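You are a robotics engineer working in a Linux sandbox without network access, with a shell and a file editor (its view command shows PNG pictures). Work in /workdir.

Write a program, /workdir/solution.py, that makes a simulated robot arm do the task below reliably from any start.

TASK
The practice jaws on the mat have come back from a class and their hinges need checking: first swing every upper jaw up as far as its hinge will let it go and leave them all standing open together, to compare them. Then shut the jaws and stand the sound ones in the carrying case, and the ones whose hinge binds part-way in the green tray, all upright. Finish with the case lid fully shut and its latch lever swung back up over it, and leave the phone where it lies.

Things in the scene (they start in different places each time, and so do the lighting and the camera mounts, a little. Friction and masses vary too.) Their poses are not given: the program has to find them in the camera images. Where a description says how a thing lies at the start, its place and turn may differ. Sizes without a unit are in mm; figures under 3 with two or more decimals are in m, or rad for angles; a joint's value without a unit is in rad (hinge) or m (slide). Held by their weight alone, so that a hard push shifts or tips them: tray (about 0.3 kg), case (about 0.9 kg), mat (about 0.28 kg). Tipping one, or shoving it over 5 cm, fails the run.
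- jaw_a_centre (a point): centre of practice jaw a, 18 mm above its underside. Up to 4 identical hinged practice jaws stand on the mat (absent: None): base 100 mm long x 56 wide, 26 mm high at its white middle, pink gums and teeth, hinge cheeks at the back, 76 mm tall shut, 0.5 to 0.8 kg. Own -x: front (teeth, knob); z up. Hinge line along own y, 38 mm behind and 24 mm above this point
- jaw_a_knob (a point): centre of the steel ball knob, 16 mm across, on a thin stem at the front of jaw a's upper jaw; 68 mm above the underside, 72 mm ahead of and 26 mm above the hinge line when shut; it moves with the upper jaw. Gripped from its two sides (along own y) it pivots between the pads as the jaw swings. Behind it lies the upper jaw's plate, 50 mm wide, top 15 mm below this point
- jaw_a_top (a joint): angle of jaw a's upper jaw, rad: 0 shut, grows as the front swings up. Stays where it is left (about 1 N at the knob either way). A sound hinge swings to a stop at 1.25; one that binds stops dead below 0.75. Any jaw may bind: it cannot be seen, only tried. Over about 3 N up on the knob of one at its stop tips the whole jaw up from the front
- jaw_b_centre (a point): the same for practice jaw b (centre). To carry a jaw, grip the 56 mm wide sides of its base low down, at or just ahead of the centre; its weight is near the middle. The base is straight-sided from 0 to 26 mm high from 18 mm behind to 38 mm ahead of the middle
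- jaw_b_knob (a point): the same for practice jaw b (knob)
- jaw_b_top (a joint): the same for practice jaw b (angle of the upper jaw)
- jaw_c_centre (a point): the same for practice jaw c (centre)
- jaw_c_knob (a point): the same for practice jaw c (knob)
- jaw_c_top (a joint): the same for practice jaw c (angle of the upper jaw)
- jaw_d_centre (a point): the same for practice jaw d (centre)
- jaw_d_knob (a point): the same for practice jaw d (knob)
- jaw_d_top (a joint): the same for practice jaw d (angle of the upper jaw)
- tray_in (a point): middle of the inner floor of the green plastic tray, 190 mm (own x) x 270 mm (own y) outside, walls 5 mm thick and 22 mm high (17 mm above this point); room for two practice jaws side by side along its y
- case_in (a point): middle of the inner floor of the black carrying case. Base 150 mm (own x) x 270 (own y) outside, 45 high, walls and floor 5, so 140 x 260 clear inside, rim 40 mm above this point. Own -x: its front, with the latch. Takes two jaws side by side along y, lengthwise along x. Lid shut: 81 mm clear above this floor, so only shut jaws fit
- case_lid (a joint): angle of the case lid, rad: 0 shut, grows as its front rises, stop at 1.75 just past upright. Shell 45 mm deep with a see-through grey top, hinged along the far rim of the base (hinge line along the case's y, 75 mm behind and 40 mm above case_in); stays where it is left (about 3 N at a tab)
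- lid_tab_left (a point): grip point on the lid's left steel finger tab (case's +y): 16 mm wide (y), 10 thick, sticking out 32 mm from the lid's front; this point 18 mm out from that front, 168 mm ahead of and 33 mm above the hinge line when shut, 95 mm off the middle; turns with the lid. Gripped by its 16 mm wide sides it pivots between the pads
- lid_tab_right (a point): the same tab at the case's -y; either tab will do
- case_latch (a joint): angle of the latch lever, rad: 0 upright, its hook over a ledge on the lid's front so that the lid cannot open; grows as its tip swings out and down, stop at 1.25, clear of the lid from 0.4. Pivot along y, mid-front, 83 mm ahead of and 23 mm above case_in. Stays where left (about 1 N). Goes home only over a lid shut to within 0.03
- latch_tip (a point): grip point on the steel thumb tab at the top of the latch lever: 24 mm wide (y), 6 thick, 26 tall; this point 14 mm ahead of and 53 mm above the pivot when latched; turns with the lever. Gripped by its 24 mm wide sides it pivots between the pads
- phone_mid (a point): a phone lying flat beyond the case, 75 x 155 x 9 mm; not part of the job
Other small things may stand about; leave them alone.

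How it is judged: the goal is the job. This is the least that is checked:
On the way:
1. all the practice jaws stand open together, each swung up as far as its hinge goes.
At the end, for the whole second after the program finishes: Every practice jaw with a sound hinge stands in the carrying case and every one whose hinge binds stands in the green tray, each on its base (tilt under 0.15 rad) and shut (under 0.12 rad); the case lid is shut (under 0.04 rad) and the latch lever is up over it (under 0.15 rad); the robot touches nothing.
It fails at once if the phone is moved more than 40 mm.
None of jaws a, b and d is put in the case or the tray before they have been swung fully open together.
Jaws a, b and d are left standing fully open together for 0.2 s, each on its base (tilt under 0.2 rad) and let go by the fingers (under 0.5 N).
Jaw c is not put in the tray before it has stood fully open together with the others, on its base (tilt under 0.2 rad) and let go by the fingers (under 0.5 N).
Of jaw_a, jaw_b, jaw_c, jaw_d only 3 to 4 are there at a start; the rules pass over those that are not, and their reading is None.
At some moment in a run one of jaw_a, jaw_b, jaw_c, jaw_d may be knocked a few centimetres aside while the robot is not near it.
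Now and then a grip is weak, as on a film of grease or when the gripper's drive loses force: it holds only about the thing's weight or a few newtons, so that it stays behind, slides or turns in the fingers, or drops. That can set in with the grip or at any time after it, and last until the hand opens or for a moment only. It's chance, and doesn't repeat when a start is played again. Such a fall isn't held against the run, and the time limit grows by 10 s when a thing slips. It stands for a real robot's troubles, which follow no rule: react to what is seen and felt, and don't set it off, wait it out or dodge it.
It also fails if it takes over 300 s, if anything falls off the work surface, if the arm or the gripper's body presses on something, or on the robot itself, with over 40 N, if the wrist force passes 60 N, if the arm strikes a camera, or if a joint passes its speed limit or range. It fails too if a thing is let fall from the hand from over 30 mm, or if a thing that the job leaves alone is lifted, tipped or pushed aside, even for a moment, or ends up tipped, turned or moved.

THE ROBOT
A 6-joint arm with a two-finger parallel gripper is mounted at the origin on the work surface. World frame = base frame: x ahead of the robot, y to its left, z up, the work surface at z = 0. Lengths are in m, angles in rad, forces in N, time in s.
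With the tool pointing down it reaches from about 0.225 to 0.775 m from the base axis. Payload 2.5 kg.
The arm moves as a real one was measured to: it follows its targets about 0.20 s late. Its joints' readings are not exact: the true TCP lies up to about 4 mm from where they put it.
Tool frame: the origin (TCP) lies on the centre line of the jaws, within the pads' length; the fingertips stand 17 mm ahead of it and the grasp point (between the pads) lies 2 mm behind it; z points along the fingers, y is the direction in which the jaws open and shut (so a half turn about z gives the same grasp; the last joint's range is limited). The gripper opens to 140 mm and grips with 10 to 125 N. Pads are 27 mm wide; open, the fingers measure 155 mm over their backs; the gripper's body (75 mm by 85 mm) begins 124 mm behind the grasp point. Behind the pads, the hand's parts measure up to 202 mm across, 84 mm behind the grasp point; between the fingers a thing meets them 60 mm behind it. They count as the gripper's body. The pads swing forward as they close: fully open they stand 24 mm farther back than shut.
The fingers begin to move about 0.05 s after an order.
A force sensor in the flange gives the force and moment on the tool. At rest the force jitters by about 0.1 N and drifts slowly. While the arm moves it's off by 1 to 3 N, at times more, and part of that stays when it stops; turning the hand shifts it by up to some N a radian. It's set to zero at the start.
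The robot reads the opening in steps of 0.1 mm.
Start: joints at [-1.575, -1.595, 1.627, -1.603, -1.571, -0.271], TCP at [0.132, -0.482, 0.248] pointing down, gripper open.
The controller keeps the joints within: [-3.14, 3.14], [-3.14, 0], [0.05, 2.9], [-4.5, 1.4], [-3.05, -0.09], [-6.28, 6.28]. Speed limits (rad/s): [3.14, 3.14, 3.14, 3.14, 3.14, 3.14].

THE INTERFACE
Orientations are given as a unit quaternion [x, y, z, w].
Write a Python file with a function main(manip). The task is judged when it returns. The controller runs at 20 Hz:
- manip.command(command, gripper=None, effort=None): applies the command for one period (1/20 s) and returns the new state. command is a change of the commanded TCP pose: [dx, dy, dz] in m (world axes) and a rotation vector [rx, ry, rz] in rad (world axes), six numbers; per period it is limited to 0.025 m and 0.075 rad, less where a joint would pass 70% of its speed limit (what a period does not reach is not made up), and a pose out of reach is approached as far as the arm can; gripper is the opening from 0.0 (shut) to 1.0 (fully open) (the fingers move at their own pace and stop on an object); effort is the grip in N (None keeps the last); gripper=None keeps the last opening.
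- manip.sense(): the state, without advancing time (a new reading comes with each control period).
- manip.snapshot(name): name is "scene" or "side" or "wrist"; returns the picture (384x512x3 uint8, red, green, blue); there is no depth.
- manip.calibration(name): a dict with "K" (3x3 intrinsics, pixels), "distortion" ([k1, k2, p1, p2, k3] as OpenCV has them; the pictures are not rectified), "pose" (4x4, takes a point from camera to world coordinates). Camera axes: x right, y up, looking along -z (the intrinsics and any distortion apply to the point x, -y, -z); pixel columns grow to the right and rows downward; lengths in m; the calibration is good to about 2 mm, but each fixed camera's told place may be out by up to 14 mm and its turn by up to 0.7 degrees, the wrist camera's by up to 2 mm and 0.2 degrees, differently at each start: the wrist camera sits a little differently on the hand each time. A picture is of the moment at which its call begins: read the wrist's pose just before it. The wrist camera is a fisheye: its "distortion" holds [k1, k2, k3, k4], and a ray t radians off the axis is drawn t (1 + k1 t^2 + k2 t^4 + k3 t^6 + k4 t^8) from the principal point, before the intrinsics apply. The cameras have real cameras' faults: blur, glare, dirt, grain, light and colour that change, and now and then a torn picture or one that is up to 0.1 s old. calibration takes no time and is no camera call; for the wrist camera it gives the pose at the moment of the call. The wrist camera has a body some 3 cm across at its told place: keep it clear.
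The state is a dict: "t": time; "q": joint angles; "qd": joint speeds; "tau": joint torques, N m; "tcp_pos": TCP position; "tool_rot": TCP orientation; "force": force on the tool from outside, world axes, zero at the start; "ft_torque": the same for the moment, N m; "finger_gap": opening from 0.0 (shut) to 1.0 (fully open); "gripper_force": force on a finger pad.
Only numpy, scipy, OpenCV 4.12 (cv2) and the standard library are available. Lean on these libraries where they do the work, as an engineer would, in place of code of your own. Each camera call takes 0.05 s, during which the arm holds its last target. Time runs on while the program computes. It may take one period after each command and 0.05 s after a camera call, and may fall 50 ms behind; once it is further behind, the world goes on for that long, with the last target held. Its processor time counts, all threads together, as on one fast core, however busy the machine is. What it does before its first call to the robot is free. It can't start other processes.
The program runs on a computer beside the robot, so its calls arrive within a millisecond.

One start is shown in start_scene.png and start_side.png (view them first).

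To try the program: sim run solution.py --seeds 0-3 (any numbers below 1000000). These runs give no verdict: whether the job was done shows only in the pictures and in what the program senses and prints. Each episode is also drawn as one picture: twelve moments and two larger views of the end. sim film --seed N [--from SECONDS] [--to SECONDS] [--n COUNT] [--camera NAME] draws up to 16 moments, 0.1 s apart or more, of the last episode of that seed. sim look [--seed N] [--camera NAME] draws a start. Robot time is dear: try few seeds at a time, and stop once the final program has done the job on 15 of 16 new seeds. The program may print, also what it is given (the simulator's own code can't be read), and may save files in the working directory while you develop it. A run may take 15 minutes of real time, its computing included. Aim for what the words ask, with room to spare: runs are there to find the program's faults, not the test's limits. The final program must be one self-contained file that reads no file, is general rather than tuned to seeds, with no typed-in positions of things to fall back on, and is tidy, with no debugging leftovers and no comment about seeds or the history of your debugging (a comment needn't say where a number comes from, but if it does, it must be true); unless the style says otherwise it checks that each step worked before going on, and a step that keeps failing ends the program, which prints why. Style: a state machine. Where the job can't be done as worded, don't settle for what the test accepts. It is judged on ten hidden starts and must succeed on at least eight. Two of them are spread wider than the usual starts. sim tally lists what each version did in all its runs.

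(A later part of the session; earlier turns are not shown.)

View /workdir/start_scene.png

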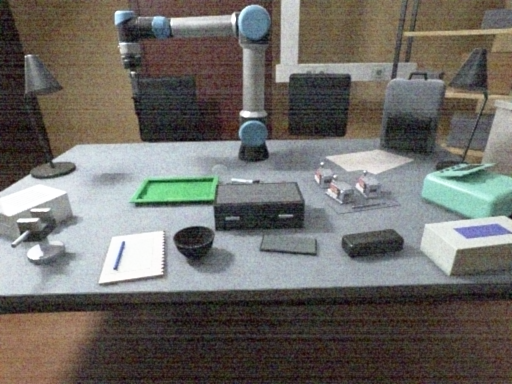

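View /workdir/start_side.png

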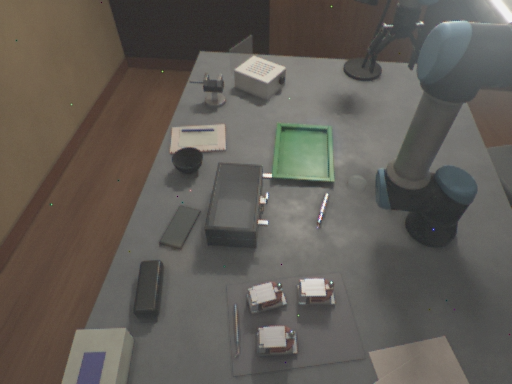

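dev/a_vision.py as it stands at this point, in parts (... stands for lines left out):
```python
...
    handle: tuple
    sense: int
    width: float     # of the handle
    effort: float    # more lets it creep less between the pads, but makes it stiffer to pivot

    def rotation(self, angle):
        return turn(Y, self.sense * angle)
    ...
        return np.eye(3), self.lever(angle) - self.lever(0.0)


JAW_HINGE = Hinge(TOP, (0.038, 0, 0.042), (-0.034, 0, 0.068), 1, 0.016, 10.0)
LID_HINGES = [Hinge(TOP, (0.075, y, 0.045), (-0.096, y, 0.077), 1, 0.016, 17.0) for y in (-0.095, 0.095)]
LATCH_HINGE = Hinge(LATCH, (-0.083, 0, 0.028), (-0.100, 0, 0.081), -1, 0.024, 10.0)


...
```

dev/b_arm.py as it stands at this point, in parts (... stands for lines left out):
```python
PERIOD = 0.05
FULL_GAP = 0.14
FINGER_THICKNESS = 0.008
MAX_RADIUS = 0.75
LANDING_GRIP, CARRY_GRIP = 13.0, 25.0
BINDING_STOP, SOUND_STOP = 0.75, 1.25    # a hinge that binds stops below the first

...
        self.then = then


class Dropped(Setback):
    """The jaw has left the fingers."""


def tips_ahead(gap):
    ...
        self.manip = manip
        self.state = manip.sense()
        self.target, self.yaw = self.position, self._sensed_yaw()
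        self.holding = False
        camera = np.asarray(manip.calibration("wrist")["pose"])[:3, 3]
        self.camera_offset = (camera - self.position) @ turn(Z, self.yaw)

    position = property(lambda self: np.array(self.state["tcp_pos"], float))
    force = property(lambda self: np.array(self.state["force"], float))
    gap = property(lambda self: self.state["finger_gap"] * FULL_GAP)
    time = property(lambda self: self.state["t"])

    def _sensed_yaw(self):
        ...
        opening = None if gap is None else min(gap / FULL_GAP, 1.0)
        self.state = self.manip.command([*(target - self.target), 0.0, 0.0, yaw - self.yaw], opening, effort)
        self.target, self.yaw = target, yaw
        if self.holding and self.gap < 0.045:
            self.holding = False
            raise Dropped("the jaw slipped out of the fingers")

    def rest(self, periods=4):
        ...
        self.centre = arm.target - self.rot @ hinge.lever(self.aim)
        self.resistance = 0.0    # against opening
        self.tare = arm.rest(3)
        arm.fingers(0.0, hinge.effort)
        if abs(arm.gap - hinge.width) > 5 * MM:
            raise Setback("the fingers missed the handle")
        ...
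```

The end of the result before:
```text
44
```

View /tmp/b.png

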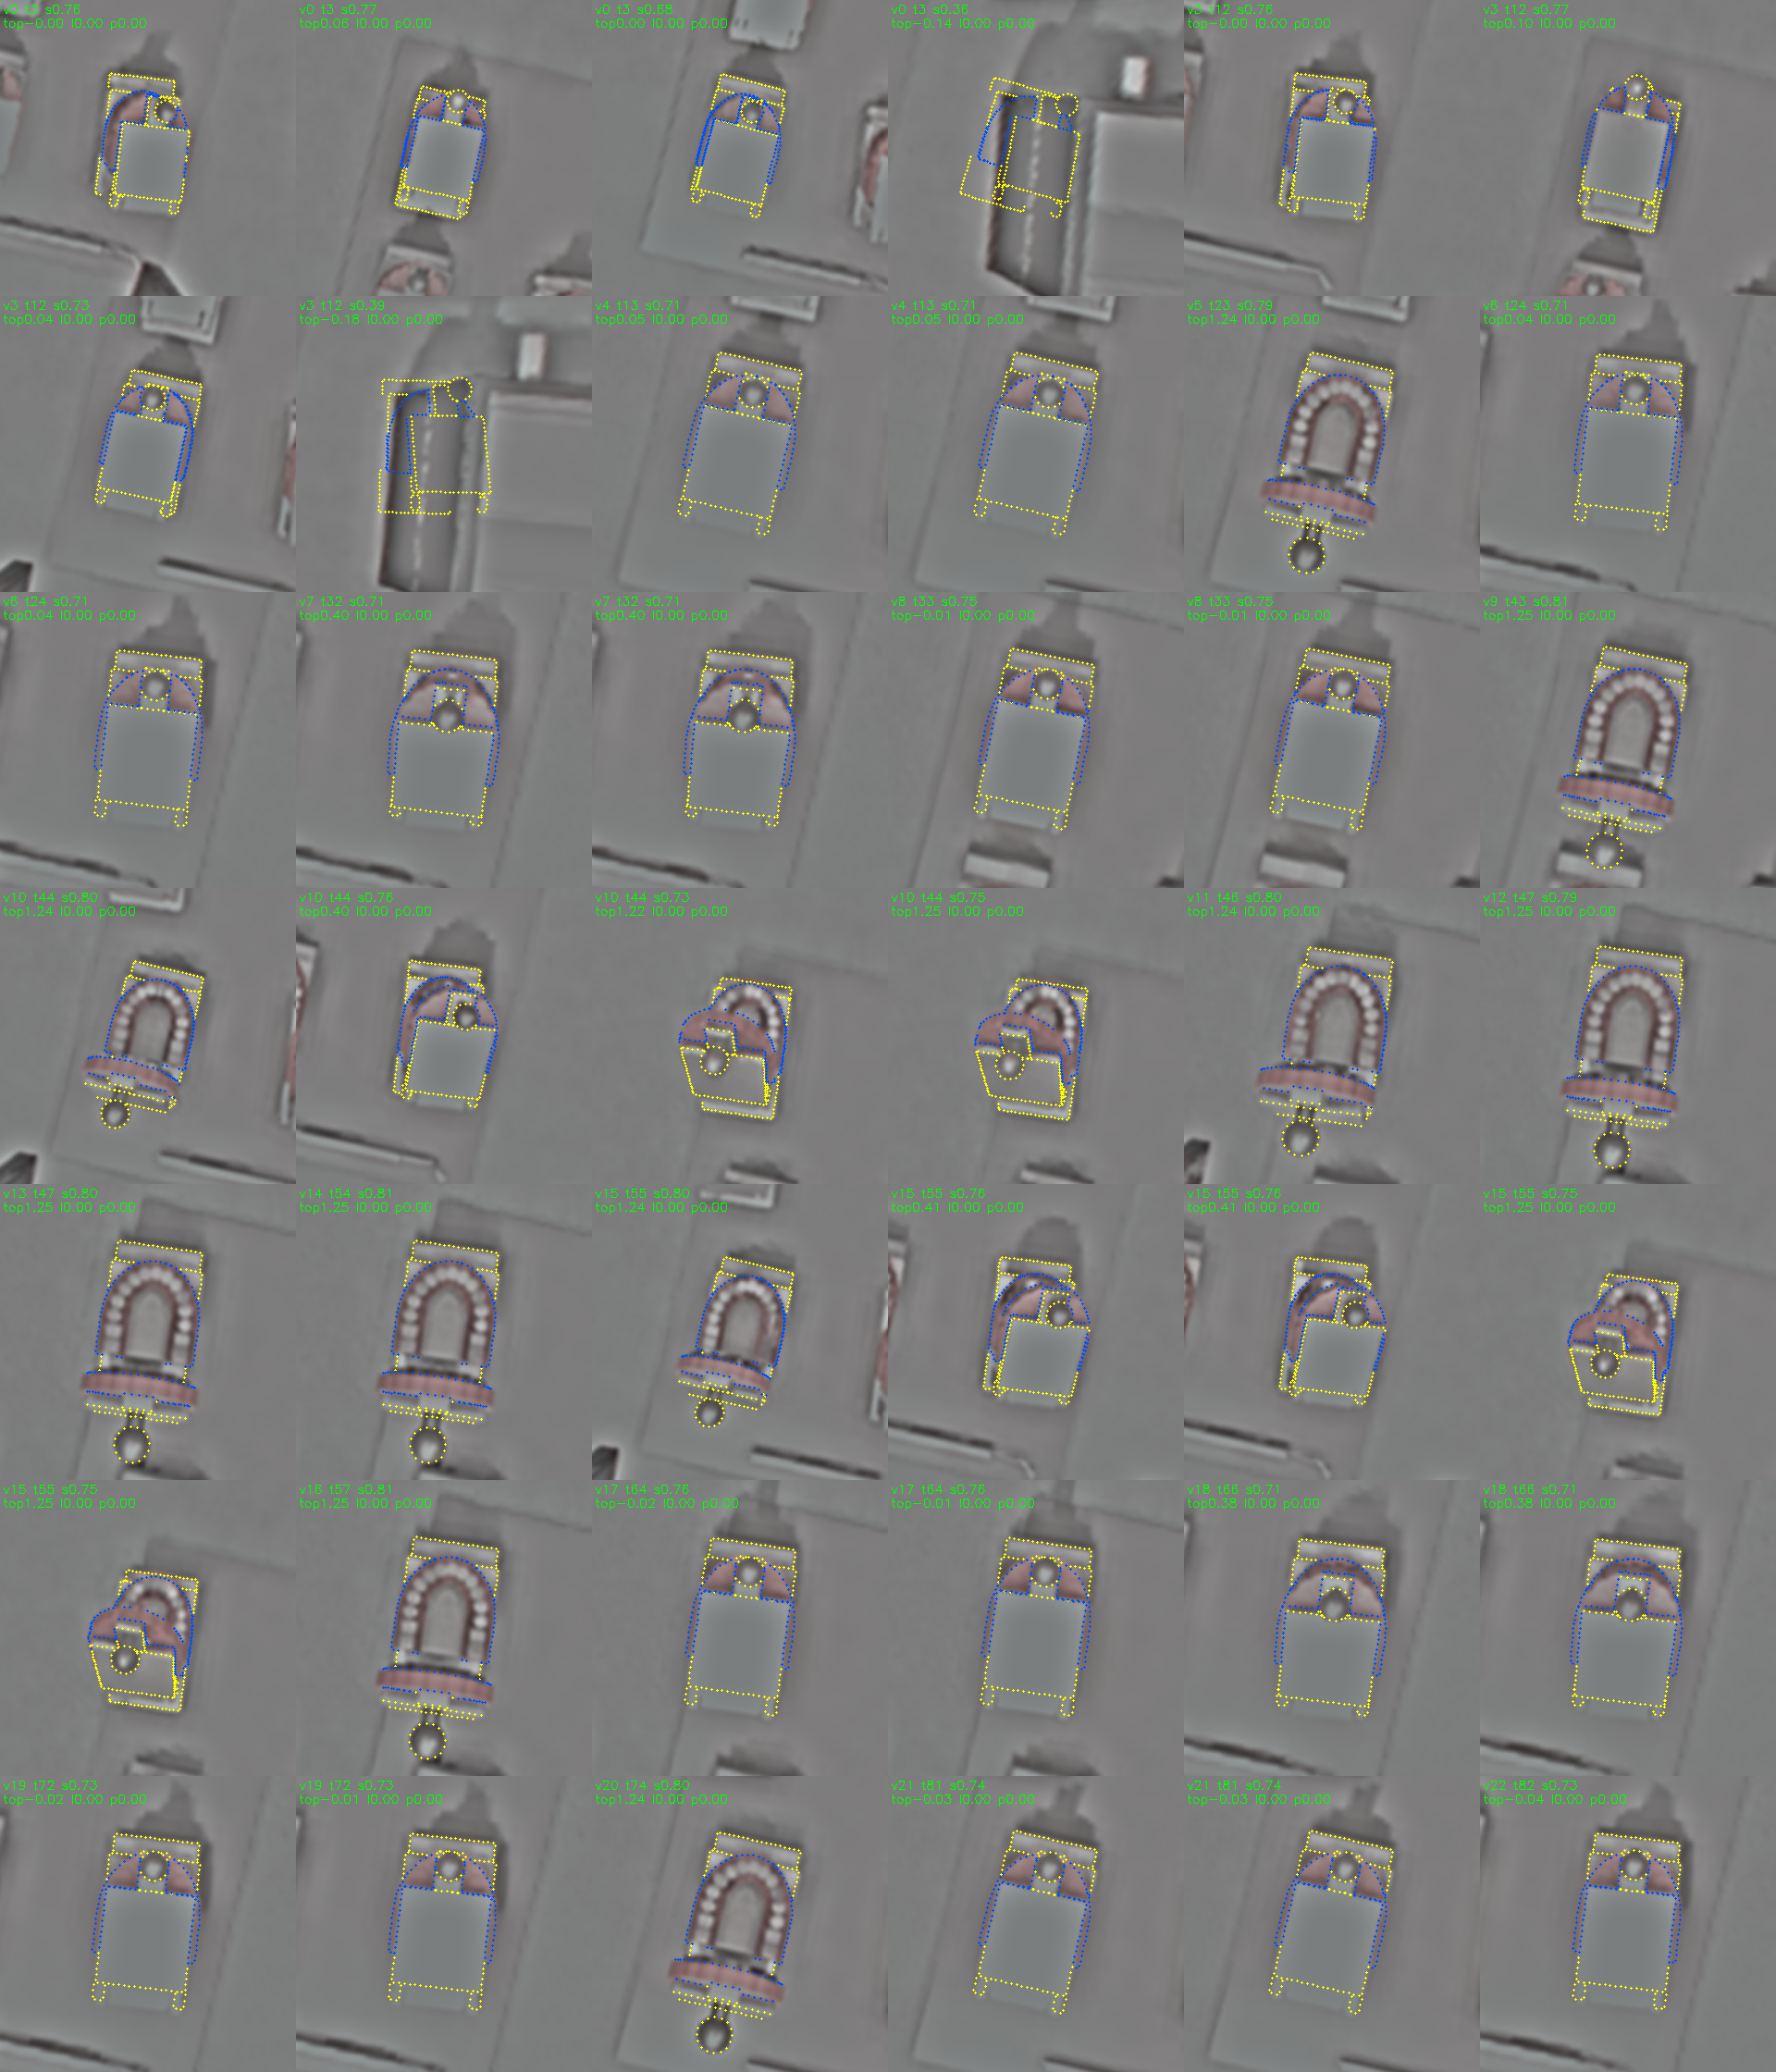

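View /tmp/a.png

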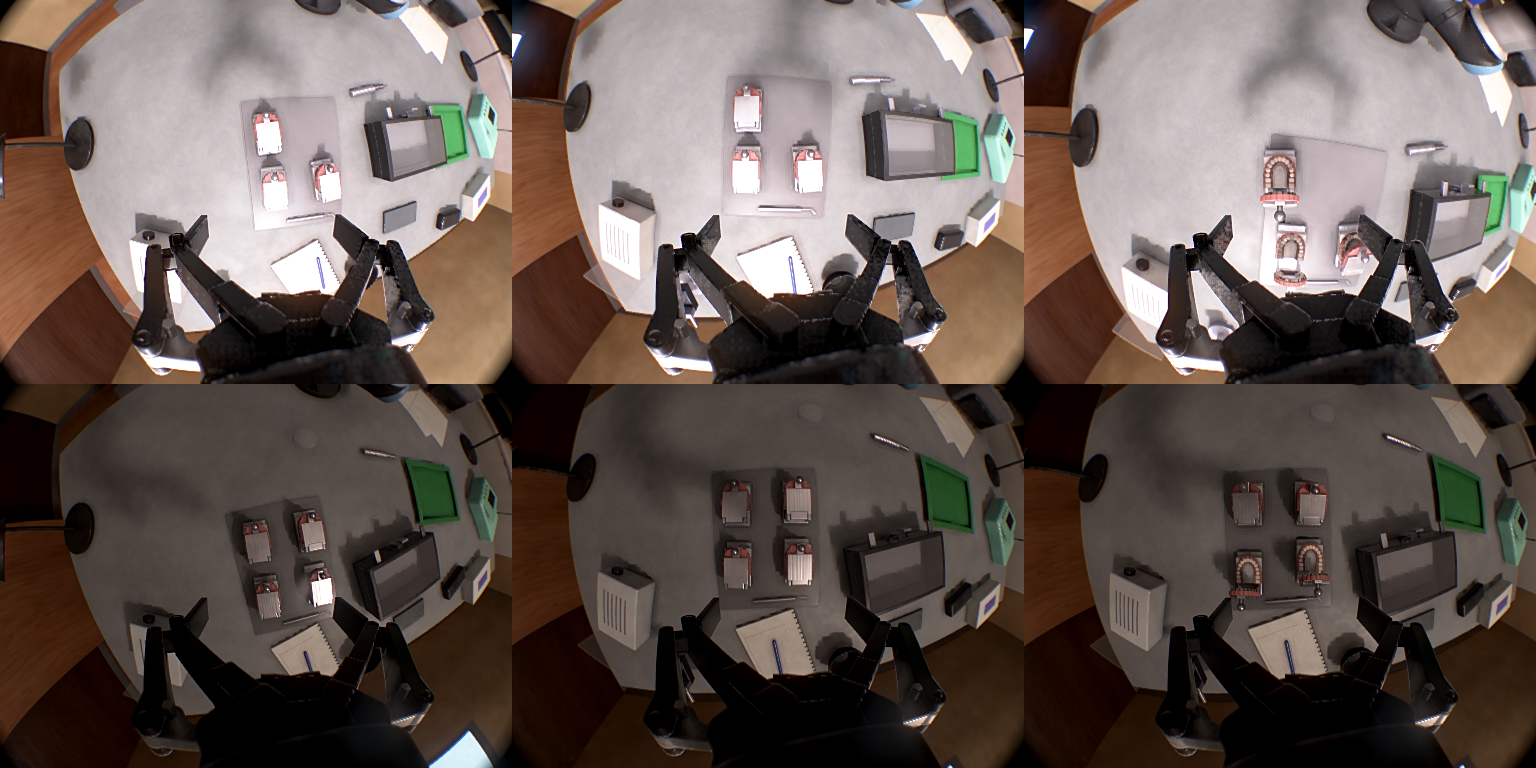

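```bash
cd /workdir; python3 - <<'E'
import sys;sys.path.insert(0,'dev')
from ed import F
f=F('a_vision.py')
f.rep("1, 0.016, 17.0)","1, 0.016)");f.rep("1, 0.016, 10.0)","1, 0.016)");f.rep("-1, 0.024, 10.0)","-1, 0.024)")
f.rep("    effort: float    # more lets it creep less between the pads, but makes it stiffer to pivot\n","")
f.save()
f=F('b_arm.py')
f.rep("LANDING_GRIP, CARRY_GRIP = 13.0, 25.0","PIVOT_GRIP, LANDING_GRIP, CARRY_GRIP = 10.0, 13.0, 25.0")
f.rep("hinge.effort","PIVOT_GRIP")
f.rep('''class Dropped(Setback):
    """The jaw has left the fingers."""
''','''class Slipped(Setback):
    """The fingers have lost their hold on a jaw's base."""
''')
f.rep("        self.holding = False\n        camera","        self.holding = None    # while a jaw is held: the gap below which it has slipped\n        camera")
f.rep('''        if self.holding and self.gap < 0.045:
            self.holding = False
            raise Dropped("the jaw slipped out of the fingers")''','''        if self.holding and self.gap < self.holding:
            raise Slipped("the jaw slipped in the fingers")''')
f.rep('''    time = property''','''    grip = property(lambda self: self.state["gripper_force"])
    time = property''')
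f.save()
E
cat > dev/c_job.py <<'E'


# ---------------------------------------------------------------------------------------------
# The job
# ---------------------------------------------------------------------------------------------

TIME_LIMIT, SLIP_ALLOWANCE = 300.0, 10.0
TRIES = 5
MAT_TOP, FLOOR_TOP, LID_HEIGHT = 0.002, 0.005, 0.09
CARRY_HEIGHT, LOOK_HEIGHT, HIGH = 0.135, 0.17, 0.28    # of the TCP; HIGH clears the open lid
JAW_WIDTH, PLATE_TOP = 0.056, 0.053
GRIP_AHEAD, GRIP_HEIGHT = 0.004, 0.007                 # where on a jaw's base the fingertips go
HELD_HEIGHT = GRIP_HEIGHT + tips_ahead(JAW_WIDTH)      # of the TCP above a held jaw's underside
LID_OPEN, LID_CLEAR = 1.74, 1.55                       # the angle aimed for, and the least accepted
LATCH_OPEN, LATCH_CLEAR = 0.8, 0.55
FAIR_MATCH, GOOD_MATCH = 0.58, 0.7
PLANAR = {X: 0.01, Y: 0.01, YAW: 0.2}
TILTED = {**PLANAR, PITCH: 0.2, ROLL: 0.2}
ANY_YAW = np.arange(-np.pi, np.pi, 0.2)


def outline(half_x, half_y, z=0.0):
    """Points along the sides of a level rectangle."""
    u = np.linspace(-1, 1, 41)
    sides = [np.c_[u, 0 * u + s] for s in (-1, 1)] + [np.c_[0 * u + s, u] for s in (-1, 1)]
    return np.c_[np.vstack(sides) * [half_x, half_y], np.full(4 * len(u), z)]


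JAW_FOOT = outline(0.05, JAW_WIDTH / 2)
JAW_BODY = np.r_[JAW_FOOT, outline(0.042, 0.025, PLATE_TOP)]


def tilt(pose):
    return float(np.arccos(np.clip(attitude(pose)[Z, Z], -1, 1)))


def level(pose):
    return changed(pose, {PITCH: 0.0, ROLL: 0.0})


@dataclass(eq=False)
class Container:
    name: str
    inside: tuple     # half of the clear length and width
    outside: tuple
    rim: float
    pose: np.ndarray = None

    def holds(self, pose):
        """Whether a jaw at the pose stands on its floor."""
        foot = to_local(self.pose, to_world(pose, JAW_FOOT))
        return bool((np.abs(foot) < [*np.add(self.inside, 3 * MM), 0.012]).all())

    def covers(self, point):
        return bool((np.abs(to_local(self.pose, point[:3])[:2]) < self.outside).all())

    def walls(self):
        return to_world(self.pose, np.r_[outline(*self.inside, self.rim), outline(*self.outside, self.rim)])


@dataclass(eq=False)
class Jaw:
    name: str
    pose: np.ndarray
    opened: np.ndarray = None    # its pose when it was left at its stop
    home: Container = None
    shut_angle: float = 0.0      # what the camera made of its angle after it was felt to shut
    fallen: bool = False
    stowed: bool = False

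    def is_shut(self):
        return self.pose[TOP] < max(0.075, self.shut_angle + 0.04)


class Job:
    """The state machine. Each state does one step, checks it, and returns the next state:

    survey > count_jaws > open_jaw (each) > compare > shut_jaw (each) > fetch <> stow (each; by way
    of unlatch > open_lid before the first sound one) > inspect > shut_lid > latch.
    A jaw that falls is picked up by way of find_fallen and, if need be, right_jaw or free_jaw.
    """

    def __init__(self, manip):
        self.arm = Arm(manip)
        self.case = Container("case", (0.07, 0.13), (0.075, 0.135), 0.045)
        self.tray = Container("tray", (0.09, 0.13), (0.108, 0.148), 0.022)
        self.jaws = []
        self.jaw = None    # the one being worked on

    def run(self):
        state, setbacks, deadline = self.survey, Counter(), TIME_LIMIT
        while state:
            if self.arm.time > deadline:
                self.report(f"stopped: out of time before {state.__name__}")
                return
            try:
                state = state()
            except Setback as setback:
                self.report(f"{state.__name__}: {setback}")
                deadline += SLIP_ALLOWANCE * isinstance(setback, Slipped)
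                setbacks[state.__name__, self.jaw] += 1
                had_jaw = self.arm.holding
                self.back_off()
                if setbacks[state.__name__, self.jaw] >= TRIES:
                    self.report(f"stopped: {state.__name__} failed {TRIES} times")
                    return
                state = self.find_fallen if had_jaw else setback.then or state
        self.report("done")

    def report(self, text):
        print(f"{self.arm.time:6.1f} s  {text}")

    def back_off(self):
        """Let go of whatever is held, setting a jaw down first, and lift the hand clear."""
        arm = self.arm
        if arm.holding:
            self.jaw.pose, self.jaw.fallen = make_pose(*arm.position[:2], MAT_TOP, arm.yaw), True
            arm.holding = JAW_WIDTH / 2
            with suppress(Setback):
                arm.rest(8)
                self.set_down(self.floor_under(arm.position), None)
            arm.holding = None
        if arm.grip > 1.0:
            arm.fingers(arm.gap + 0.02)
        with suppress(Setback):
            arm.rise(self.safe_height(arm.target, arm.yaw, LOOK_HEIGHT), speed=0.15)

    # Getting about

    def safe_height(self, point, yaw, least, half_span=0.105):
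        """`least`, or HIGH if the hand would there meet the open lid or a jaw lying on the shut one."""
        case = self.case.pose
        if case is None:
            return least
        if case[TOP] < 0.2:
            perched = any(jaw.pose[Z] > PLATE_TOP for jaw in self.jaws)
            return HIGH if perched and not self.arm.holding else least
        hand = to_local(case, to_world(make_pose(*point[:2], yaw=yaw), outline(0.045, half_span)))
        front = min(to_local(case, LID_HINGES[0].handle_at(case))[X] - 0.03, 0.075)
        in_lid = (hand[:, X] > front) & (hand[:, X] < 0.16) & (np.abs(hand[:, Y]) < 0.15)
        return HIGH if in_lid.any() else least

    def travel(self, goal, yaw, gap=None):
        """Up, across and down to the goal, clear of everything on the table."""
        arm = self.arm
        least, half_span, speed = (CARRY_HEIGHT, 0.075, 0.3) if arm.holding else (LOOK_HEIGHT, 0.105, 0.42)

        def height_for(route):
            stops = [(arm.target, arm.yaw)] + [(point, arm.yaw + wrap(yaw - arm.yaw)) for point in route]
            return max(self.safe_height(a + u * (b - a), a_yaw + u * (b_yaw - a_yaw), least, half_span)
                       for (a, a_yaw), (b, b_yaw) in itertools.pairwise(stops) for u in np.linspace(0, 1, 15))

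        routes = [[goal]]
        if arm.holding:    # rather round the open lid than over it
            beside = to_local(self.case.pose, arm.target)
            routes.append([to_world(self.case.pose, np.r_[-0.02, beside[1:]]), goal])
        route = min(routes, key=height_for)
        height = height_for(route)
        arm.rise(height, speed)
        for point in route:
            arm.glide(np.r_[point[:2], max(height, goal[Z])], yaw, speed, gap)
        if goal[Z] < height - MM:
            arm.rest(4)
            arm.glide(goal, speed=speed)
        arm.settle()

    def look(self, spot, yaw, height=LOOK_HEIGHT):
        """Take a view with the camera above a spot."""
        goal = np.r_[spot[:2], 0.0] - turn(Z, yaw) @ self.arm.camera_offset
        goal[:2] *= np.clip(np.hypot(*goal[:2]), *RADII) / np.hypot(*goal[:2])
        goal[Z] = max(height, self.safe_height(goal, yaw, LOOK_HEIGHT))
        self.travel(goal, yaw, FULL_GAP)
        if self.arm.gap < FULL_GAP - 2 * MM:
            self.arm.fingers(FULL_GAP)
        return self.arm.view()

    def reach_down(self, point, yaw, gap, feel=0.0):
        """Come down until the fingertips are at a point. Over the last stretch, `feel` long, the
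        hand feels its way, and stays just above whatever it meets."""
        arm = self.arm
        z = point[Z] + tips_ahead(gap)
        self.travel(np.r_[point[:2], max(z + feel + 0.04, LOOK_HEIGHT)], yaw, gap)
        if abs(arm.gap - gap) > 2 * MM:
            arm.fingers(gap)
        arm.glide(np.r_[point[:2], z + max(feel, 0.012)], speed=0.2, limit=10.0)
        if feel:
            if arm.lower(z, 0.009, 3.0, arm.rest(8)):
                arm.rise(arm.target[Z] + 3 * MM)
        elif arm.lower(z, 0.04, 6.0, arm.rest(2)):
            raise Setback("the fingers came down on something")

    def take_handle(self, hinge, pose):
        self.reach_down(hinge.handle_at(pose) - 0.008 * UP, pose[YAW], hinge.width + 0.024)
        return Swing(self.arm, hinge, pose)

    def obstacles(self, jaw, above):
        """Points on the walls and the other jaws that reach above a height."""
        points = [to_world(j.pose, JAW_BODY * [1, 1, 0] + PLATE_TOP * UP if tilt(j.pose) == 0 else JAW_BODY)
                  for j in self.jaws if j is not jaw]
        points = np.vstack([*points, self.case.walls(), self.tray.walls()])
        return points[points[:, Z] > above]

    def room_beside(self, jaw):
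        """The free width to the right and to the left of where the jaw is gripped."""
        points = to_local(level(jaw.pose), self.obstacles(jaw, jaw.pose[Z]))
        across = points[np.abs(points[:, X] + GRIP_AHEAD) < 0.02, Y]
        return np.array([np.min(s * across[s * across > 0], initial=0.2) - JAW_WIDTH / 2 for s in (-1, 1)])

    def floor_under(self, point):
        if self.case.covers(point):
            return LID_HEIGHT if self.case.pose[TOP] < 0.2 else FLOOR_TOP
        return FLOOR_TOP if self.tray.covers(point) else MAT_TOP

    def resting(self, pose, floor=None):
        """The jaw's pose with its lowest point on what lies under it, and level if it nearly is."""
        pose = level(pose) if tilt(pose) < 0.1 else pose.copy()
        pose[Z] += (self.floor_under(pose) if floor is None else floor) - to_world(pose, JAW_BODY)[:, Z].min()
        pose[TOP] = np.clip(pose[TOP], 0, SOUND_STOP)
        return pose

    # Seeing

    def match_jaw(self, view, jaw):
        """The jaw's pose, if the view shows it within a knock of where it was."""
        angles = [jaw.pose[TOP]] + [a for a in (0, 0.3, 0.6, 0.9, SOUND_STOP) if abs(a - jaw.pose[TOP]) > 0.15]
        free = {**(TILTED if jaw.fallen else PLANAR), TOP: 0.3}
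        for yaws in ((-0.1, 0.0, 0.1), np.arange(-0.9, 0.91, 0.15)):
            guesses = variants(jaw.pose, {YAW: jaw.pose[YAW] + np.array(yaws), TOP: angles})
            pose, score = locate(JAW, view, guesses, 0.06, 0.045, free)
            if score > GOOD_MATCH:
                break
        if score > FAIR_MATCH and all(distance(pose, j.pose) > 0.045 for j in self.jaws if j is not jaw):
            return pose
        return None

    def pink_spots(self, view):
        return [spot for spot in view.blobs(view.red > 0.06, 0.02, 0.045, 0.06) if distance(spot, view.eye) < 0.3]

    def spot_jaws(self, view, known=()):
        """The poses of the shut jaws that stand near the middle of a view, other than the known."""
        found = []
        for spot in self.pink_spots(view):
            if all(distance(spot, p) > 0.045 for p in [*known, *found]):
                guesses = variants(make_pose(*spot, MAT_TOP), {YAW: ANY_YAW})
                pose, score = locate(JAW, view, guesses, 0.035, 0.045, {**PLANAR, TOP: 0.1})
                if score > FAIR_MATCH and all(distance(pose, p) > 0.055 for p in [*known, *found]):
                    found.append(pose)
        return found

    def search_jaw(self, jaw):
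        """Find the jaw from high above where it was last, however it lies."""
        view = self.look(jaw.pose, np.arctan2(jaw.pose[Y], jaw.pose[X]), HIGH)
        others = [j.pose for j in self.jaws if j is not jaw]
        spots = [s for s in self.pink_spots(view) if all(distance(s, to_world(p, [-0.015, 0, 0])) > 0.035 for p in others)]
        lies = [{}, {TOP: 0.5}, {TOP: 1.1}, {PITCH: 0.4}, {PITCH: -0.4}, {ROLL: 0.5}, {ROLL: -0.5},
                {ROLL: np.pi / 2}, {ROLL: -np.pi / 2}]
        found = []
        for spot in sorted(spots, key=lambda s: distance(s, jaw.pose))[:2]:
            around = to_world(make_pose(*spot), outline(0.03, 0.03)[::20])
            for floor in {MAT_TOP, max(self.floor_under(p) for p in around) // LID_HEIGHT * LID_HEIGHT or MAT_TOP}:
                guesses = [self.resting(changed(make_pose(*spot, yaw=yaw), lie), floor) for lie in lies for yaw in ANY_YAW]
                pose, score = locate(JAW, view, guesses, 0.045, 0.045, {**TILTED, TOP: 0.2}, keep=8)
                if score > FAIR_MATCH and all(distance(pose, p) > 0.04 for p in others):
                    found.append((score, self.resting(pose, floor)))
            if any(score > GOOD_MATCH for score, _ in found):
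                break
        if not found:
            raise Setback(f"{jaw.name} is not to be seen")
        return max(found, key=lambda f: f[0])[1]

    def see_jaw(self, jaw):
        """Measure the jaw from just ahead of it, and again from its new place if it has moved."""
        for _ in range(3):
            view = self.look(to_world(level(jaw.pose), [-0.045, 0, 0]), jaw.pose[YAW])
            pose = self.match_jaw(view, jaw)
            if pose is None:
                jaw.pose = self.search_jaw(jaw)
                jaw.fallen |= tilt(jaw.pose) > 0
                continue
            moved = distance(pose, jaw.pose) > 0.015 or abs(wrap(pose[YAW] - jaw.pose[YAW])) > 0.3
            lowest = to_world(jaw.pose, JAW_BODY)[:, Z].min()
            jaw.pose = self.resting(pose, lowest if jaw.fallen else None)
            if not moved:
                return jaw.pose
        raise Setback(f"{jaw.name} cannot be made out")

    def see_held(self):
        """The pose of the jaw in the fingers, or None if it is not made out."""
        arm = self.arm
        guesses = []
        for pitch, slid in itertools.product((0.0, -0.3, 0.3, -0.6, 0.6), (0.0, 0.015)):
            pose = changed(make_pose(*(arm.position - slid * UP), arm.yaw), {PITCH: pitch})
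            pose[:3] = to_world(pose, [GRIP_AHEAD, 0, -HELD_HEIGHT])
            guesses.append(pose)
        pose, score = locate(JAW, arm.view(), guesses, 0.015, 0.045, {**PLANAR, Z: 0.01, YAW: 0.02, PITCH: 0.1})
        return pose if score > FAIR_MATCH else None

    def sag(self, in_hand):
        """How much lower than it should the lowest point of the held jaw hangs."""
        return max(self.arm.position[Z] - HELD_HEIGHT - to_world(in_hand, JAW_FOOT)[:, Z].min(), 0.0)

    def see_case(self, hinge, doubt=0.1):
        """Measure the case and the angle of one of its hinges, which is in doubt by up to so much."""
        case = self.case.pose
        if hinge is LATCH_HINGE:
            ahead, height = 0.13, LOOK_HEIGHT
        else:
            ahead, height = (-0.02, HIGH) if case[TOP] + doubt > 0.3 else (0.03, 0.2)
        view = self.look(to_world(case, [-ahead, 0, 0]), case[YAW], height)
        angles = case[hinge.index] + np.arange(-doubt, doubt + 0.01, 0.025)
        guesses = variants(case, {hinge.index: np.unique(angles.clip(0, 1.75))})
        guesses = sorted(guesses, key=lambda pose: -agreement(CASE, view, pose))[:3]
        case, score = locate(CASE, view, guesses, 0.02, 0.06, {**PLANAR, hinge.index: 0.1})
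        if score < 0.5:
            raise Setback("the case is not where it was")
        self.case.pose = changed(case, {hinge.index: max(case[hinge.index], 0.0)})
        return self.case.pose[hinge.index]

    def see_tray(self):
        tray = self.tray.pose
        view = self.look(to_world(tray, [0.02, 0, 0]), tray[YAW], HIGH)
        guesses = variants(tray, {YAW: tray[YAW] + np.arange(-0.24, 0.25, 0.08)})
        pose, score = locate(TRAY, view, guesses, 0.05, 0.022, PLANAR, shrink=3)
        if score < FAIR_MATCH:
            raise Setback("the tray is not where it was")
        self.tray.pose = pose

    def overview(self):
        """A view of all the jaws at once, and the way they face."""
        poses = np.array([jaw.pose for jaw in self.jaws])
        yaw = np.angle(np.exp(1j * poses[:, YAW]).sum())
        return self.look(poses[:, :3].mean(0) + turn(Z, yaw) @ [0.01, 0, 0], yaw, HIGH - 0.04), yaw

    # States: finding things

    def survey(self):
        """Sweep the camera over the table in front of the robot; find the case, tray and jaws."""
        cases, trays, jaws = [], [], []
        for bearing in (-0.7, 0.0, 0.7):
            view = self.look(0.56 * np.array([np.cos(bearing), np.sin(bearing)]), bearing / 2, HIGH)
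            for spot in view.blobs(view.green > 0.08, 0.05, 0.01, 0.5)[:2]:
                guesses = variants(make_pose(*spot), {YAW: np.arange(-np.pi / 2, np.pi / 2, 0.08)})
                trays.append(locate(TRAY, view, guesses, 0.08, 0.022, PLANAR, shrink=3))
            if bearing >= 0 and not any(score > GOOD_MATCH for _, score in cases):
                guesses = variants(make_pose(*view.eye[:2]), {YAW: np.arange(-np.pi, np.pi, 0.07)})
                cases.append(locate(LID_TOP, view, guesses, 0.25, LID_HEIGHT, PLANAR, shrink=3))
            jaws += self.spot_jaws(view, jaws)
        for container, found in ((self.case, cases), (self.tray, trays)):
            pose, score = max(found, key=lambda f: f[1], default=(None, 0.0))
            if score < FAIR_MATCH:
                raise Setback(f"the {container.name} was not found")
            container.pose = pose
        if not jaws:
            raise Setback("no jaw was found")
        self.jaws = [Jaw("", pose) for pose in jaws]
        return self.count_jaws

    def count_jaws(self):
        """List the jaws, hindmost first: in that order no open jaw is in the way of the next knob."""
        view, yaw = self.overview()
        poses = self.spot_jaws(view)
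        if len(poses) < 4:
            poses += [j.pose for j in self.jaws if all(distance(j.pose, p) > 0.065 for p in poses)]
        if not 3 <= len(poses) <= 4:
            raise Setback(f"{len(poses)} jaws were found, not 3 or 4", then=self.survey)
        poses.sort(key=lambda pose: -pose[:3] @ turn(Z, yaw)[:, X])
        self.jaws = [Jaw(f"jaw {i + 1}", self.resting(pose)) for i, pose in enumerate(poses)]
        self.report(f"found the case, the tray and {len(poses)} jaws")
        return self.open_jaw

    # States: the hinges

    def open_jaw(self):
        """Swing the next upper jaw up to its stop, and tell from the angle whether its hinge binds."""
        jaw = self.jaw = next((j for j in self.jaws if j.opened is None), None)
        if jaw is None:
            return self.compare
        pose = self.see_jaw(jaw)
        swing = self.take_handle(JAW_HINGE, changed(pose, {TOP: 0.0}) if jaw.is_shut() else pose)
        try:
            if swing.aim > 0.2:    # it may be at its stop already: take a run-up
                swing.to(max(swing.aim - 0.3, 0.05), 0.6, 6.0)
                swing.wait(4)
            stop = swing.to_stop()
        finally:
            jaw.pose[TOP] = min(swing.angle, SOUND_STOP)
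        swing.release()
        angle = self.see_jaw(jaw)[TOP]
        sound = angle > SOUND_STOP - (0.03 if stop is None else 0.05)
        binds = stop is not None and angle < BINDING_STOP + 0.05 and -0.06 < angle - stop < 0.12
        if not (sound or binds):
            raise Setback(f"{jaw.name} stands at {angle:.2f} rad, where no stop was felt")
        jaw.opened, jaw.home = jaw.pose.copy(), self.case if sound else self.tray
        self.report(f"{jaw.name} stops at {angle:.2f} rad: for the {jaw.home.name}")
        return self.open_jaw

    def compare(self):
        """See that all the jaws still stand as they were left; a knock can jolt one partly shut."""
        self.jaw = None
        view, _ = self.overview()
        for jaw in self.jaws:
            pose = self.match_jaw(view, jaw)
            if pose is None or distance(pose, jaw.opened) > 0.008 or jaw.opened[TOP] - pose[TOP] > 0.08:
                pose = self.see_jaw(jaw)
                if distance(pose, jaw.opened) > 0.006 or jaw.opened[TOP] - pose[TOP] > 0.04:
                    self.report(f"{jaw.name} has been disturbed")
                    jaw.opened = None
        if any(jaw.opened is None for jaw in self.jaws):
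            return self.open_jaw
        self.report("all the jaws stand open together")
        return self.shut_jaw

    def shut_jaw(self):
        """Shut the foremost open jaw."""
        jaw = next((j for j in reversed(self.jaws) if not j.is_shut()), None)
        if jaw is None:
            return self.fetch
        self.jaw = jaw
        swing = self.take_handle(JAW_HINGE, self.see_jaw(jaw))
        try:
            pressed = swing.shut(0.8, 5.0)
        finally:
            jaw.pose[TOP] = max(swing.angle, 0.0)
        swing.release()
        angle = self.see_jaw(jaw)[TOP]
        if pressed and angle < 0.12:
            jaw.shut_angle = angle
        if not jaw.is_shut():
            raise Setback(f"{jaw.name} is still open by {angle:.2f} rad")
        self.report(f"{jaw.name} is shut")
        return self.shut_jaw

    # States: carrying

    def fetch(self):
        """Pick up the next jaw: a fallen one first, then those for the tray, hemmed-in ones last."""
        waiting = [j for j in self.jaws if not j.stowed]
        if not waiting:
            return self.inspect
        if self.jaw not in waiting or not (self.jaw.fallen or self.jaw.home.holds(self.jaw.pose)):
            self.jaw = min(waiting, key=lambda j: (self.room_beside(j).min() < 0.02, j.home is self.case,
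                                                   distance(j.pose, j.home.pose)))
        arm, jaw = self.arm, self.jaw
        if jaw.home is self.case and self.case.pose[TOP] < LID_CLEAR:
            return self.unlatch
        pose = self.see_jaw(jaw)
        if abs(pose[ROLL]) > 1.1:
            return self.right_jaw
        if tilt(pose) > 0:
            return self.free_jaw
        if not jaw.is_shut():
            return self.shut_jaw
        if jaw.home.holds(pose):
            jaw.stowed, jaw.fallen = True, False
            self.report(f"{jaw.name} stands in the {jaw.home.name}")
            return self.fetch
        room = self.room_beside(jaw) - FINGER_THICKNESS
        if room.min() < 5 * MM:
            return self.free_jaw

        play = np.minimum(room / 2, 0.012)
        gap = JAW_WIDTH + play.sum()
        height = GRIP_HEIGHT + tips_ahead(JAW_WIDTH) - tips_ahead(gap)
        self.reach_down(to_world(pose, [-GRIP_AHEAD, (play[1] - play[0]) / 2, height]), pose[YAW], gap,
                        feel=0.03 if jaw.fallen or room.min() < 0.01 else 0.0)
        tare = arm.rest(2)
        arm.fingers(0.0, CARRY_GRIP)
        if abs(arm.gap - JAW_WIDTH) > 4 * MM:
            raise Setback(f"the fingers did not close on the base of {jaw.name}")
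        arm.rest(2)
        arm.holding = arm.gap - 2.5 * MM
        arm.rise(arm.target[Z] + 0.015)
        weight = tare[Z] - arm.rest(7)[Z]
        in_hand = self.see_held()
        allowed = 0.025 if jaw.fallen else 0.009
        if weight < 2.5 or arm.grip < CARRY_GRIP / 2 or (in_hand is not None and self.sag(in_hand) > allowed):
            raise Setback(f"{jaw.name} did not come up squarely with the hand")
        return self.stow

    def free_place(self, jaw):
        """Where in its container the jaw is to stand: the far side first, then beside the others."""
        home = jaw.home
        count = sum(j.home is home for j in self.jaws)
        near = np.copysign(1, to_local(home.pose, jaw.pose[:3])[Y])
        taken = [to_local(home.pose, to_world(j.pose, JAW_FOOT))[:, Y]
                 for j in self.jaws if j is not jaw and home.covers(j.pose)]

        def room(y):
            beside = [max(t.min() - y, y - t.max()) for t in taken]
            return min([home.inside[Y] - abs(y), *beside]) - JAW_WIDTH / 2

        slots, enough = ((0.06, -0.06), 0.03) if count <= 2 else ((0.083, 0.0, -0.083), 0.018)
        y = next((-near * y for y in slots if room(-near * y) > enough), None)
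        if y is None:
            y = max(np.arange(-0.09, 0.091, 0.002), key=room)
        if room(y) < FINGER_THICKNESS + 4 * MM:
            raise Setback(f"there is no room for {jaw.name} in the {home.name}")
        return make_pose(*to_world(home.pose, [0, y, FLOOR_TOP]), home.pose[YAW])

    def set_down(self, floor, sag):
        """Lower the jaw, which sags by so much (None: unknown), until it stands, and let go. The grip
        is eased first, so that the jaw slides or rights itself in the fingers before the force grows."""
        arm = self.arm
        tare, near = arm.rest(2), floor + HELD_HEIGHT + 0.008
        if sag is not None:
            arm.glide(np.r_[arm.target[:2], near + sag], speed=0.15, limit=9.0)
        arm.step(effort=LANDING_GRIP)
        arm.rest(3)
        if arm.target[Z] < near + 2 * MM or not arm.lower(near, 0.018, 10.0, tare):
            arm.lower(near - 0.013, 0.009, 4.0, tare)
        arm.holding = None
        self.jaw.pose = make_pose(*arm.target[:2], floor, arm.yaw)
        arm.fingers(JAW_WIDTH + np.clip(self.room_beside(self.jaw).min() - FINGER_THICKNESS, 0.006, 0.02))

    def stow(self):
        """Carry the jaw to its container and stand it there; fetch then checks how it stands."""
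        arm, jaw = self.arm, self.jaw
        place = self.free_place(jaw)
        self.travel(np.r_[to_world(place, [-GRIP_AHEAD, 0, 0])[:2], CARRY_HEIGHT], place[YAW])
        in_hand = self.see_held()
        shift = 0.0 if in_hand is None else to_local(place, in_hand[:3])[X]
        if abs(shift) > 5 * MM:
            arm.glide(arm.target - attitude(place)[:, X] * shift)
            arm.settle()
        self.set_down(FLOOR_TOP, None if in_hand is None else self.sag(in_hand))
        jaw.fallen = False
        return self.fetch

    def inspect(self):
        """Before the lid goes down, see that every jaw still stands shut where it belongs."""
        self.jaw = None
        for jaw in sorted(self.jaws, key=lambda j: (j.home is self.tray, distance(j.pose, self.arm.target))):
            jaw.stowed = jaw.home.holds(self.see_jaw(jaw)) and jaw.is_shut()
        if not all(jaw.stowed for jaw in self.jaws):
            return self.fetch
        return self.shut_lid if self.case.pose[TOP] > 0.2 else None

    # States: a jaw that has fallen or is hemmed in

    def find_fallen(self):
        """Find the jaw that got away, and measure again a container that it may have struck."""
        jaw = self.jaw
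        jaw.pose = self.search_jaw(jaw)
        if distance(jaw.pose, self.tray.pose) < 0.24:
            self.see_tray()
        if distance(jaw.pose, self.case.pose) < 0.22:
            self.see_case(LID_HINGES[0])
        return self.fetch

    def right_jaw(self):
        """Tip a jaw that lies on its side back on to its base, pushing high up on its plate."""
        arm, jaw = self.arm, self.jaw
        floor = to_world(jaw.pose, JAW_BODY)[:, Z].min()
        push = -attitude(jaw.pose)[:, Z] * [1, 1, 0]
        push /= np.linalg.norm(push)
        start = np.r_[to_world(jaw.pose, [0.012, 0, PLATE_TOP])[:2], floor + 0.043] - 0.018 * push
        self.reach_down(start, jaw.pose[YAW], 0.0, feel=0.02)
        arm.glide(arm.target + 0.012 * push, speed=0.04, limit=12.0)
        arm.glide(arm.target + 0.055 * push + 0.026 * UP, speed=0.06, limit=15.0)
        arm.rest(8)
        jaw.pose[:3] += 0.03 * push
        jaw.pose = self.search_jaw(jaw)
        if abs(jaw.pose[ROLL]) > 1.1:
            raise Setback(f"{jaw.name} still lies on its side")
        return self.fetch

    def free_jaw(self):
        """Grip a jaw that leans on something, or has no room for a finger, as low as the fingers
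        get, and slide it to the nearest free place."""
        arm, jaw = self.arm, self.jaw
        pose, flat = jaw.pose, level(jaw.pose)
        lowest = to_world(pose, JAW_BODY)[:, Z].min()
        things = to_local(flat, self.obstacles(jaw, lowest))[:, :2]
        downhill = (attitude(pose)[:, Z] @ attitude(flat))[:2]

        def merit(shift):
            clearance = (np.abs(things - shift) - [0.05, JAW_WIDTH / 2 + 0.014]).max(1).min(initial=1.0)
            return min(clearance, 0.008) - 0.1 * np.linalg.norm(shift) + 0.5 * shift @ downhill * (tilt(pose) > 0) * 0.3

        shift = max((r * np.array([np.cos(a), np.sin(a)]) for r in (0.015, 0.03, 0.045, 0.06, 0.08) for a in ANY_YAW), key=merit)
        span = to_local(flat, to_world(pose, JAW_BODY))[:, Y]
        gap = np.ptp(span) + (0.02 if tilt(pose) > 0 else 0.006)
        middle = to_local(flat, to_world(pose, [0, 0, 0.02]))[X]
        self.reach_down(to_world(flat, [middle, (span.min() + span.max()) / 2, 0.01]), pose[YAW], gap, feel=0.05)
        arm.fingers(0.0, CARRY_GRIP)
        if arm.gap < 0.045:
            raise Setback(f"the fingers did not get hold of {jaw.name}", then=self.find_fallen)
        move = attitude(flat) @ np.r_[shift, 0.0]
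        arm.holding = JAW_WIDTH / 2
        arm.glide(arm.target + move + 2 * MM * UP, speed=0.05, limit=20.0)
        arm.rest(4)
        self.set_down(self.floor_under(arm.position), None)
        jaw.fallen = True
        self.report(f"{jaw.name} has been slid clear")
        return self.find_fallen

    # States: the case

    def work(self, hinge, goal, rate):
        """Swing the lid or the latch, just seen, to an angle, and return the angle then seen."""
        case, doubt = self.case.pose, 1.75
        swing = self.take_handle(hinge, case)
        try:
            if goal == 0:
                if not swing.shut(rate, 7.0):
                    raise Setback("it was not felt to go home")
            else:
                swing.to(goal, rate, 12.0)
                swing.wait(7)
            doubt = 0.2
        finally:
            case[hinge.index] = max(swing.angle, 0.0)
            swing.release()
            self.see_case(hinge, doubt)
        return self.case.pose[hinge.index]

    def nearer_tab(self):
        opened = changed(self.case.pose, {TOP: LID_OPEN})
        return min(LID_HINGES, key=lambda hinge: np.hypot(*hinge.handle_at(opened)[:2]))

    def unlatch(self):
        if self.case.pose[TOP] < 0.2:
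            self.see_case(LID_HINGES[0])
            if self.case.pose[LATCH] < LATCH_CLEAR and self.work(LATCH_HINGE, LATCH_OPEN, 0.7) < LATCH_CLEAR:
                raise Setback("the latch did not open")
        return self.open_lid

    def open_lid(self):
        if self.work(self.nearer_tab(), LID_OPEN, 0.5) < LID_CLEAR:
            raise Setback("the lid did not open")
        self.report("the case is open")
        return self.fetch

    def shut_lid(self):
        tab = self.nearer_tab()
        self.see_case(tab)
        if self.work(tab, 0.0, 0.5) > 0.05:
            raise Setback("the lid did not shut")
        return self.latch

    def latch(self):
        """The latch only goes home over a lid that is fully shut."""
        self.see_case(LATCH_HINGE, 0.2)
        for _ in range(2):
            if self.work(LATCH_HINGE, 0.0, 0.7) < 0.075:
                self.report("the case is shut and latched")
                return None
        raise Setback("the latch did not go home", then=self.shut_lid)


def main(manip):
    Job(manip).run()
E
sed -i 's/^MAX_RADIUS = 0.75/RADII = 0.27, 0.75    # the ring round the base within which the hand takes views/' dev/b_arm.py
cat > dev/e_drop.py <<'E'

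# ---- staged drops: skip the hinge test, call every jaw binding, let go at chosen places ----
def _count(self,_c=Job.count_jaws):
    _c(self)
    self.plan=list(PLAN)
    for j in self.jaws: j.home=self.tray
    self.jaws[-1].home=self.tray
    for j in self.jaws[:-2]: j.home=self.case
    if CASE_FIRST:
        for j in self.jaws: j.home=self.case if j.home is self.tray else self.tray
        for j in self.jaws: j.stowed=j.home is self.tray
    return self.fetch
Job.count_jaws=_count
_stow=Job.stow
def stow(self):
    if not self.plan: return _stow(self)
    what,off,dyaw=self.plan.pop(0); c=getattr(self,what).pose; arm=self.arm
    side=np.sign(to_local(c,self.jaw.pose[:3])[1]) if not hasattr(self,'side') else self.side; self.side=side
    self.report(f'STAGE {what} {off}')
    self.travel(np.r_[to_world(c,[off[0],off[1]*side,0])[:2],CARRY_HEIGHT],c[YAW]+dyaw)
    arm.step(gap=0.066);arm.rest(6);arm.step(gap=0.0);arm.rest(10)
    return _stow(self)
Job.stow=stow
_ff=Job.find_fallen
def find_fallen(self):
    r=_ff(self); self.report(f'FOUND {np.round(self.jaw.pose,3)}'); return r
Job.find_fallen=find_fallen
Job.inspect=lambda self:None
_ul=Job.unlatch
if not CASE_FIRST: Job.unlatch=lambda self:None
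E
sh dev/build.sh
mk(){ (cat dev/rec.py; echo "CASE_FIRST=$2; PLAN=$3"; cat dev/e_drop.py) > dev/$1.py; }
mk drop1 False "[('case',(0,0.05),0),('case',(0,0.15),0),('tray',(0,0.13),0),('tray',(0.09,0.03),0),('case',(0,0.165),0)]"
time sim run dev/drop1.py --seeds 1
```

```text
seed 1: ran (47.48 s, 8.43 s of it while the program computed)
  peaks (forces smoothed over 0.04 s; joint_speed as a share of its limit): {'wrist_N': 21.9, 'joint_speed': 0.5}
  printed:
       9.8 s  found the case, the tray and 4 jaws
      15.7 s  STAGE case (0, 0.05)
      19.4 s  stow: the jaw slipped in the fingers
      26.8 s  FOUND [ 0.581  0.053  0.09  -0.032  0.     0.     0.02   0.   ]
      35.2 s  STAGE case (0, 0.15)
      37.6 s  stow: the jaw slipped in the fingers
      40.6 s  find_fallen: jaw 3 is not to be seen
      41.7 s  find_fallen: jaw 3 is not to be seen
      42.8 s  find_fallen: jaw 3 is not to be seen
      43.9 s  find_fallen: jaw 3 is not to be seen
      45.1 s  find_fallen: jaw 3 is not to be seen
      45.1 s  stopped: find_fallen failed 5 times
    /workdir/data/r_a2e2d1.pkl
seed 1 drawn, picture: /workdir/pics/film_17_1.png
1 run

real	1m13.663s
user	0m0.034s
sys	0m0.000s
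```

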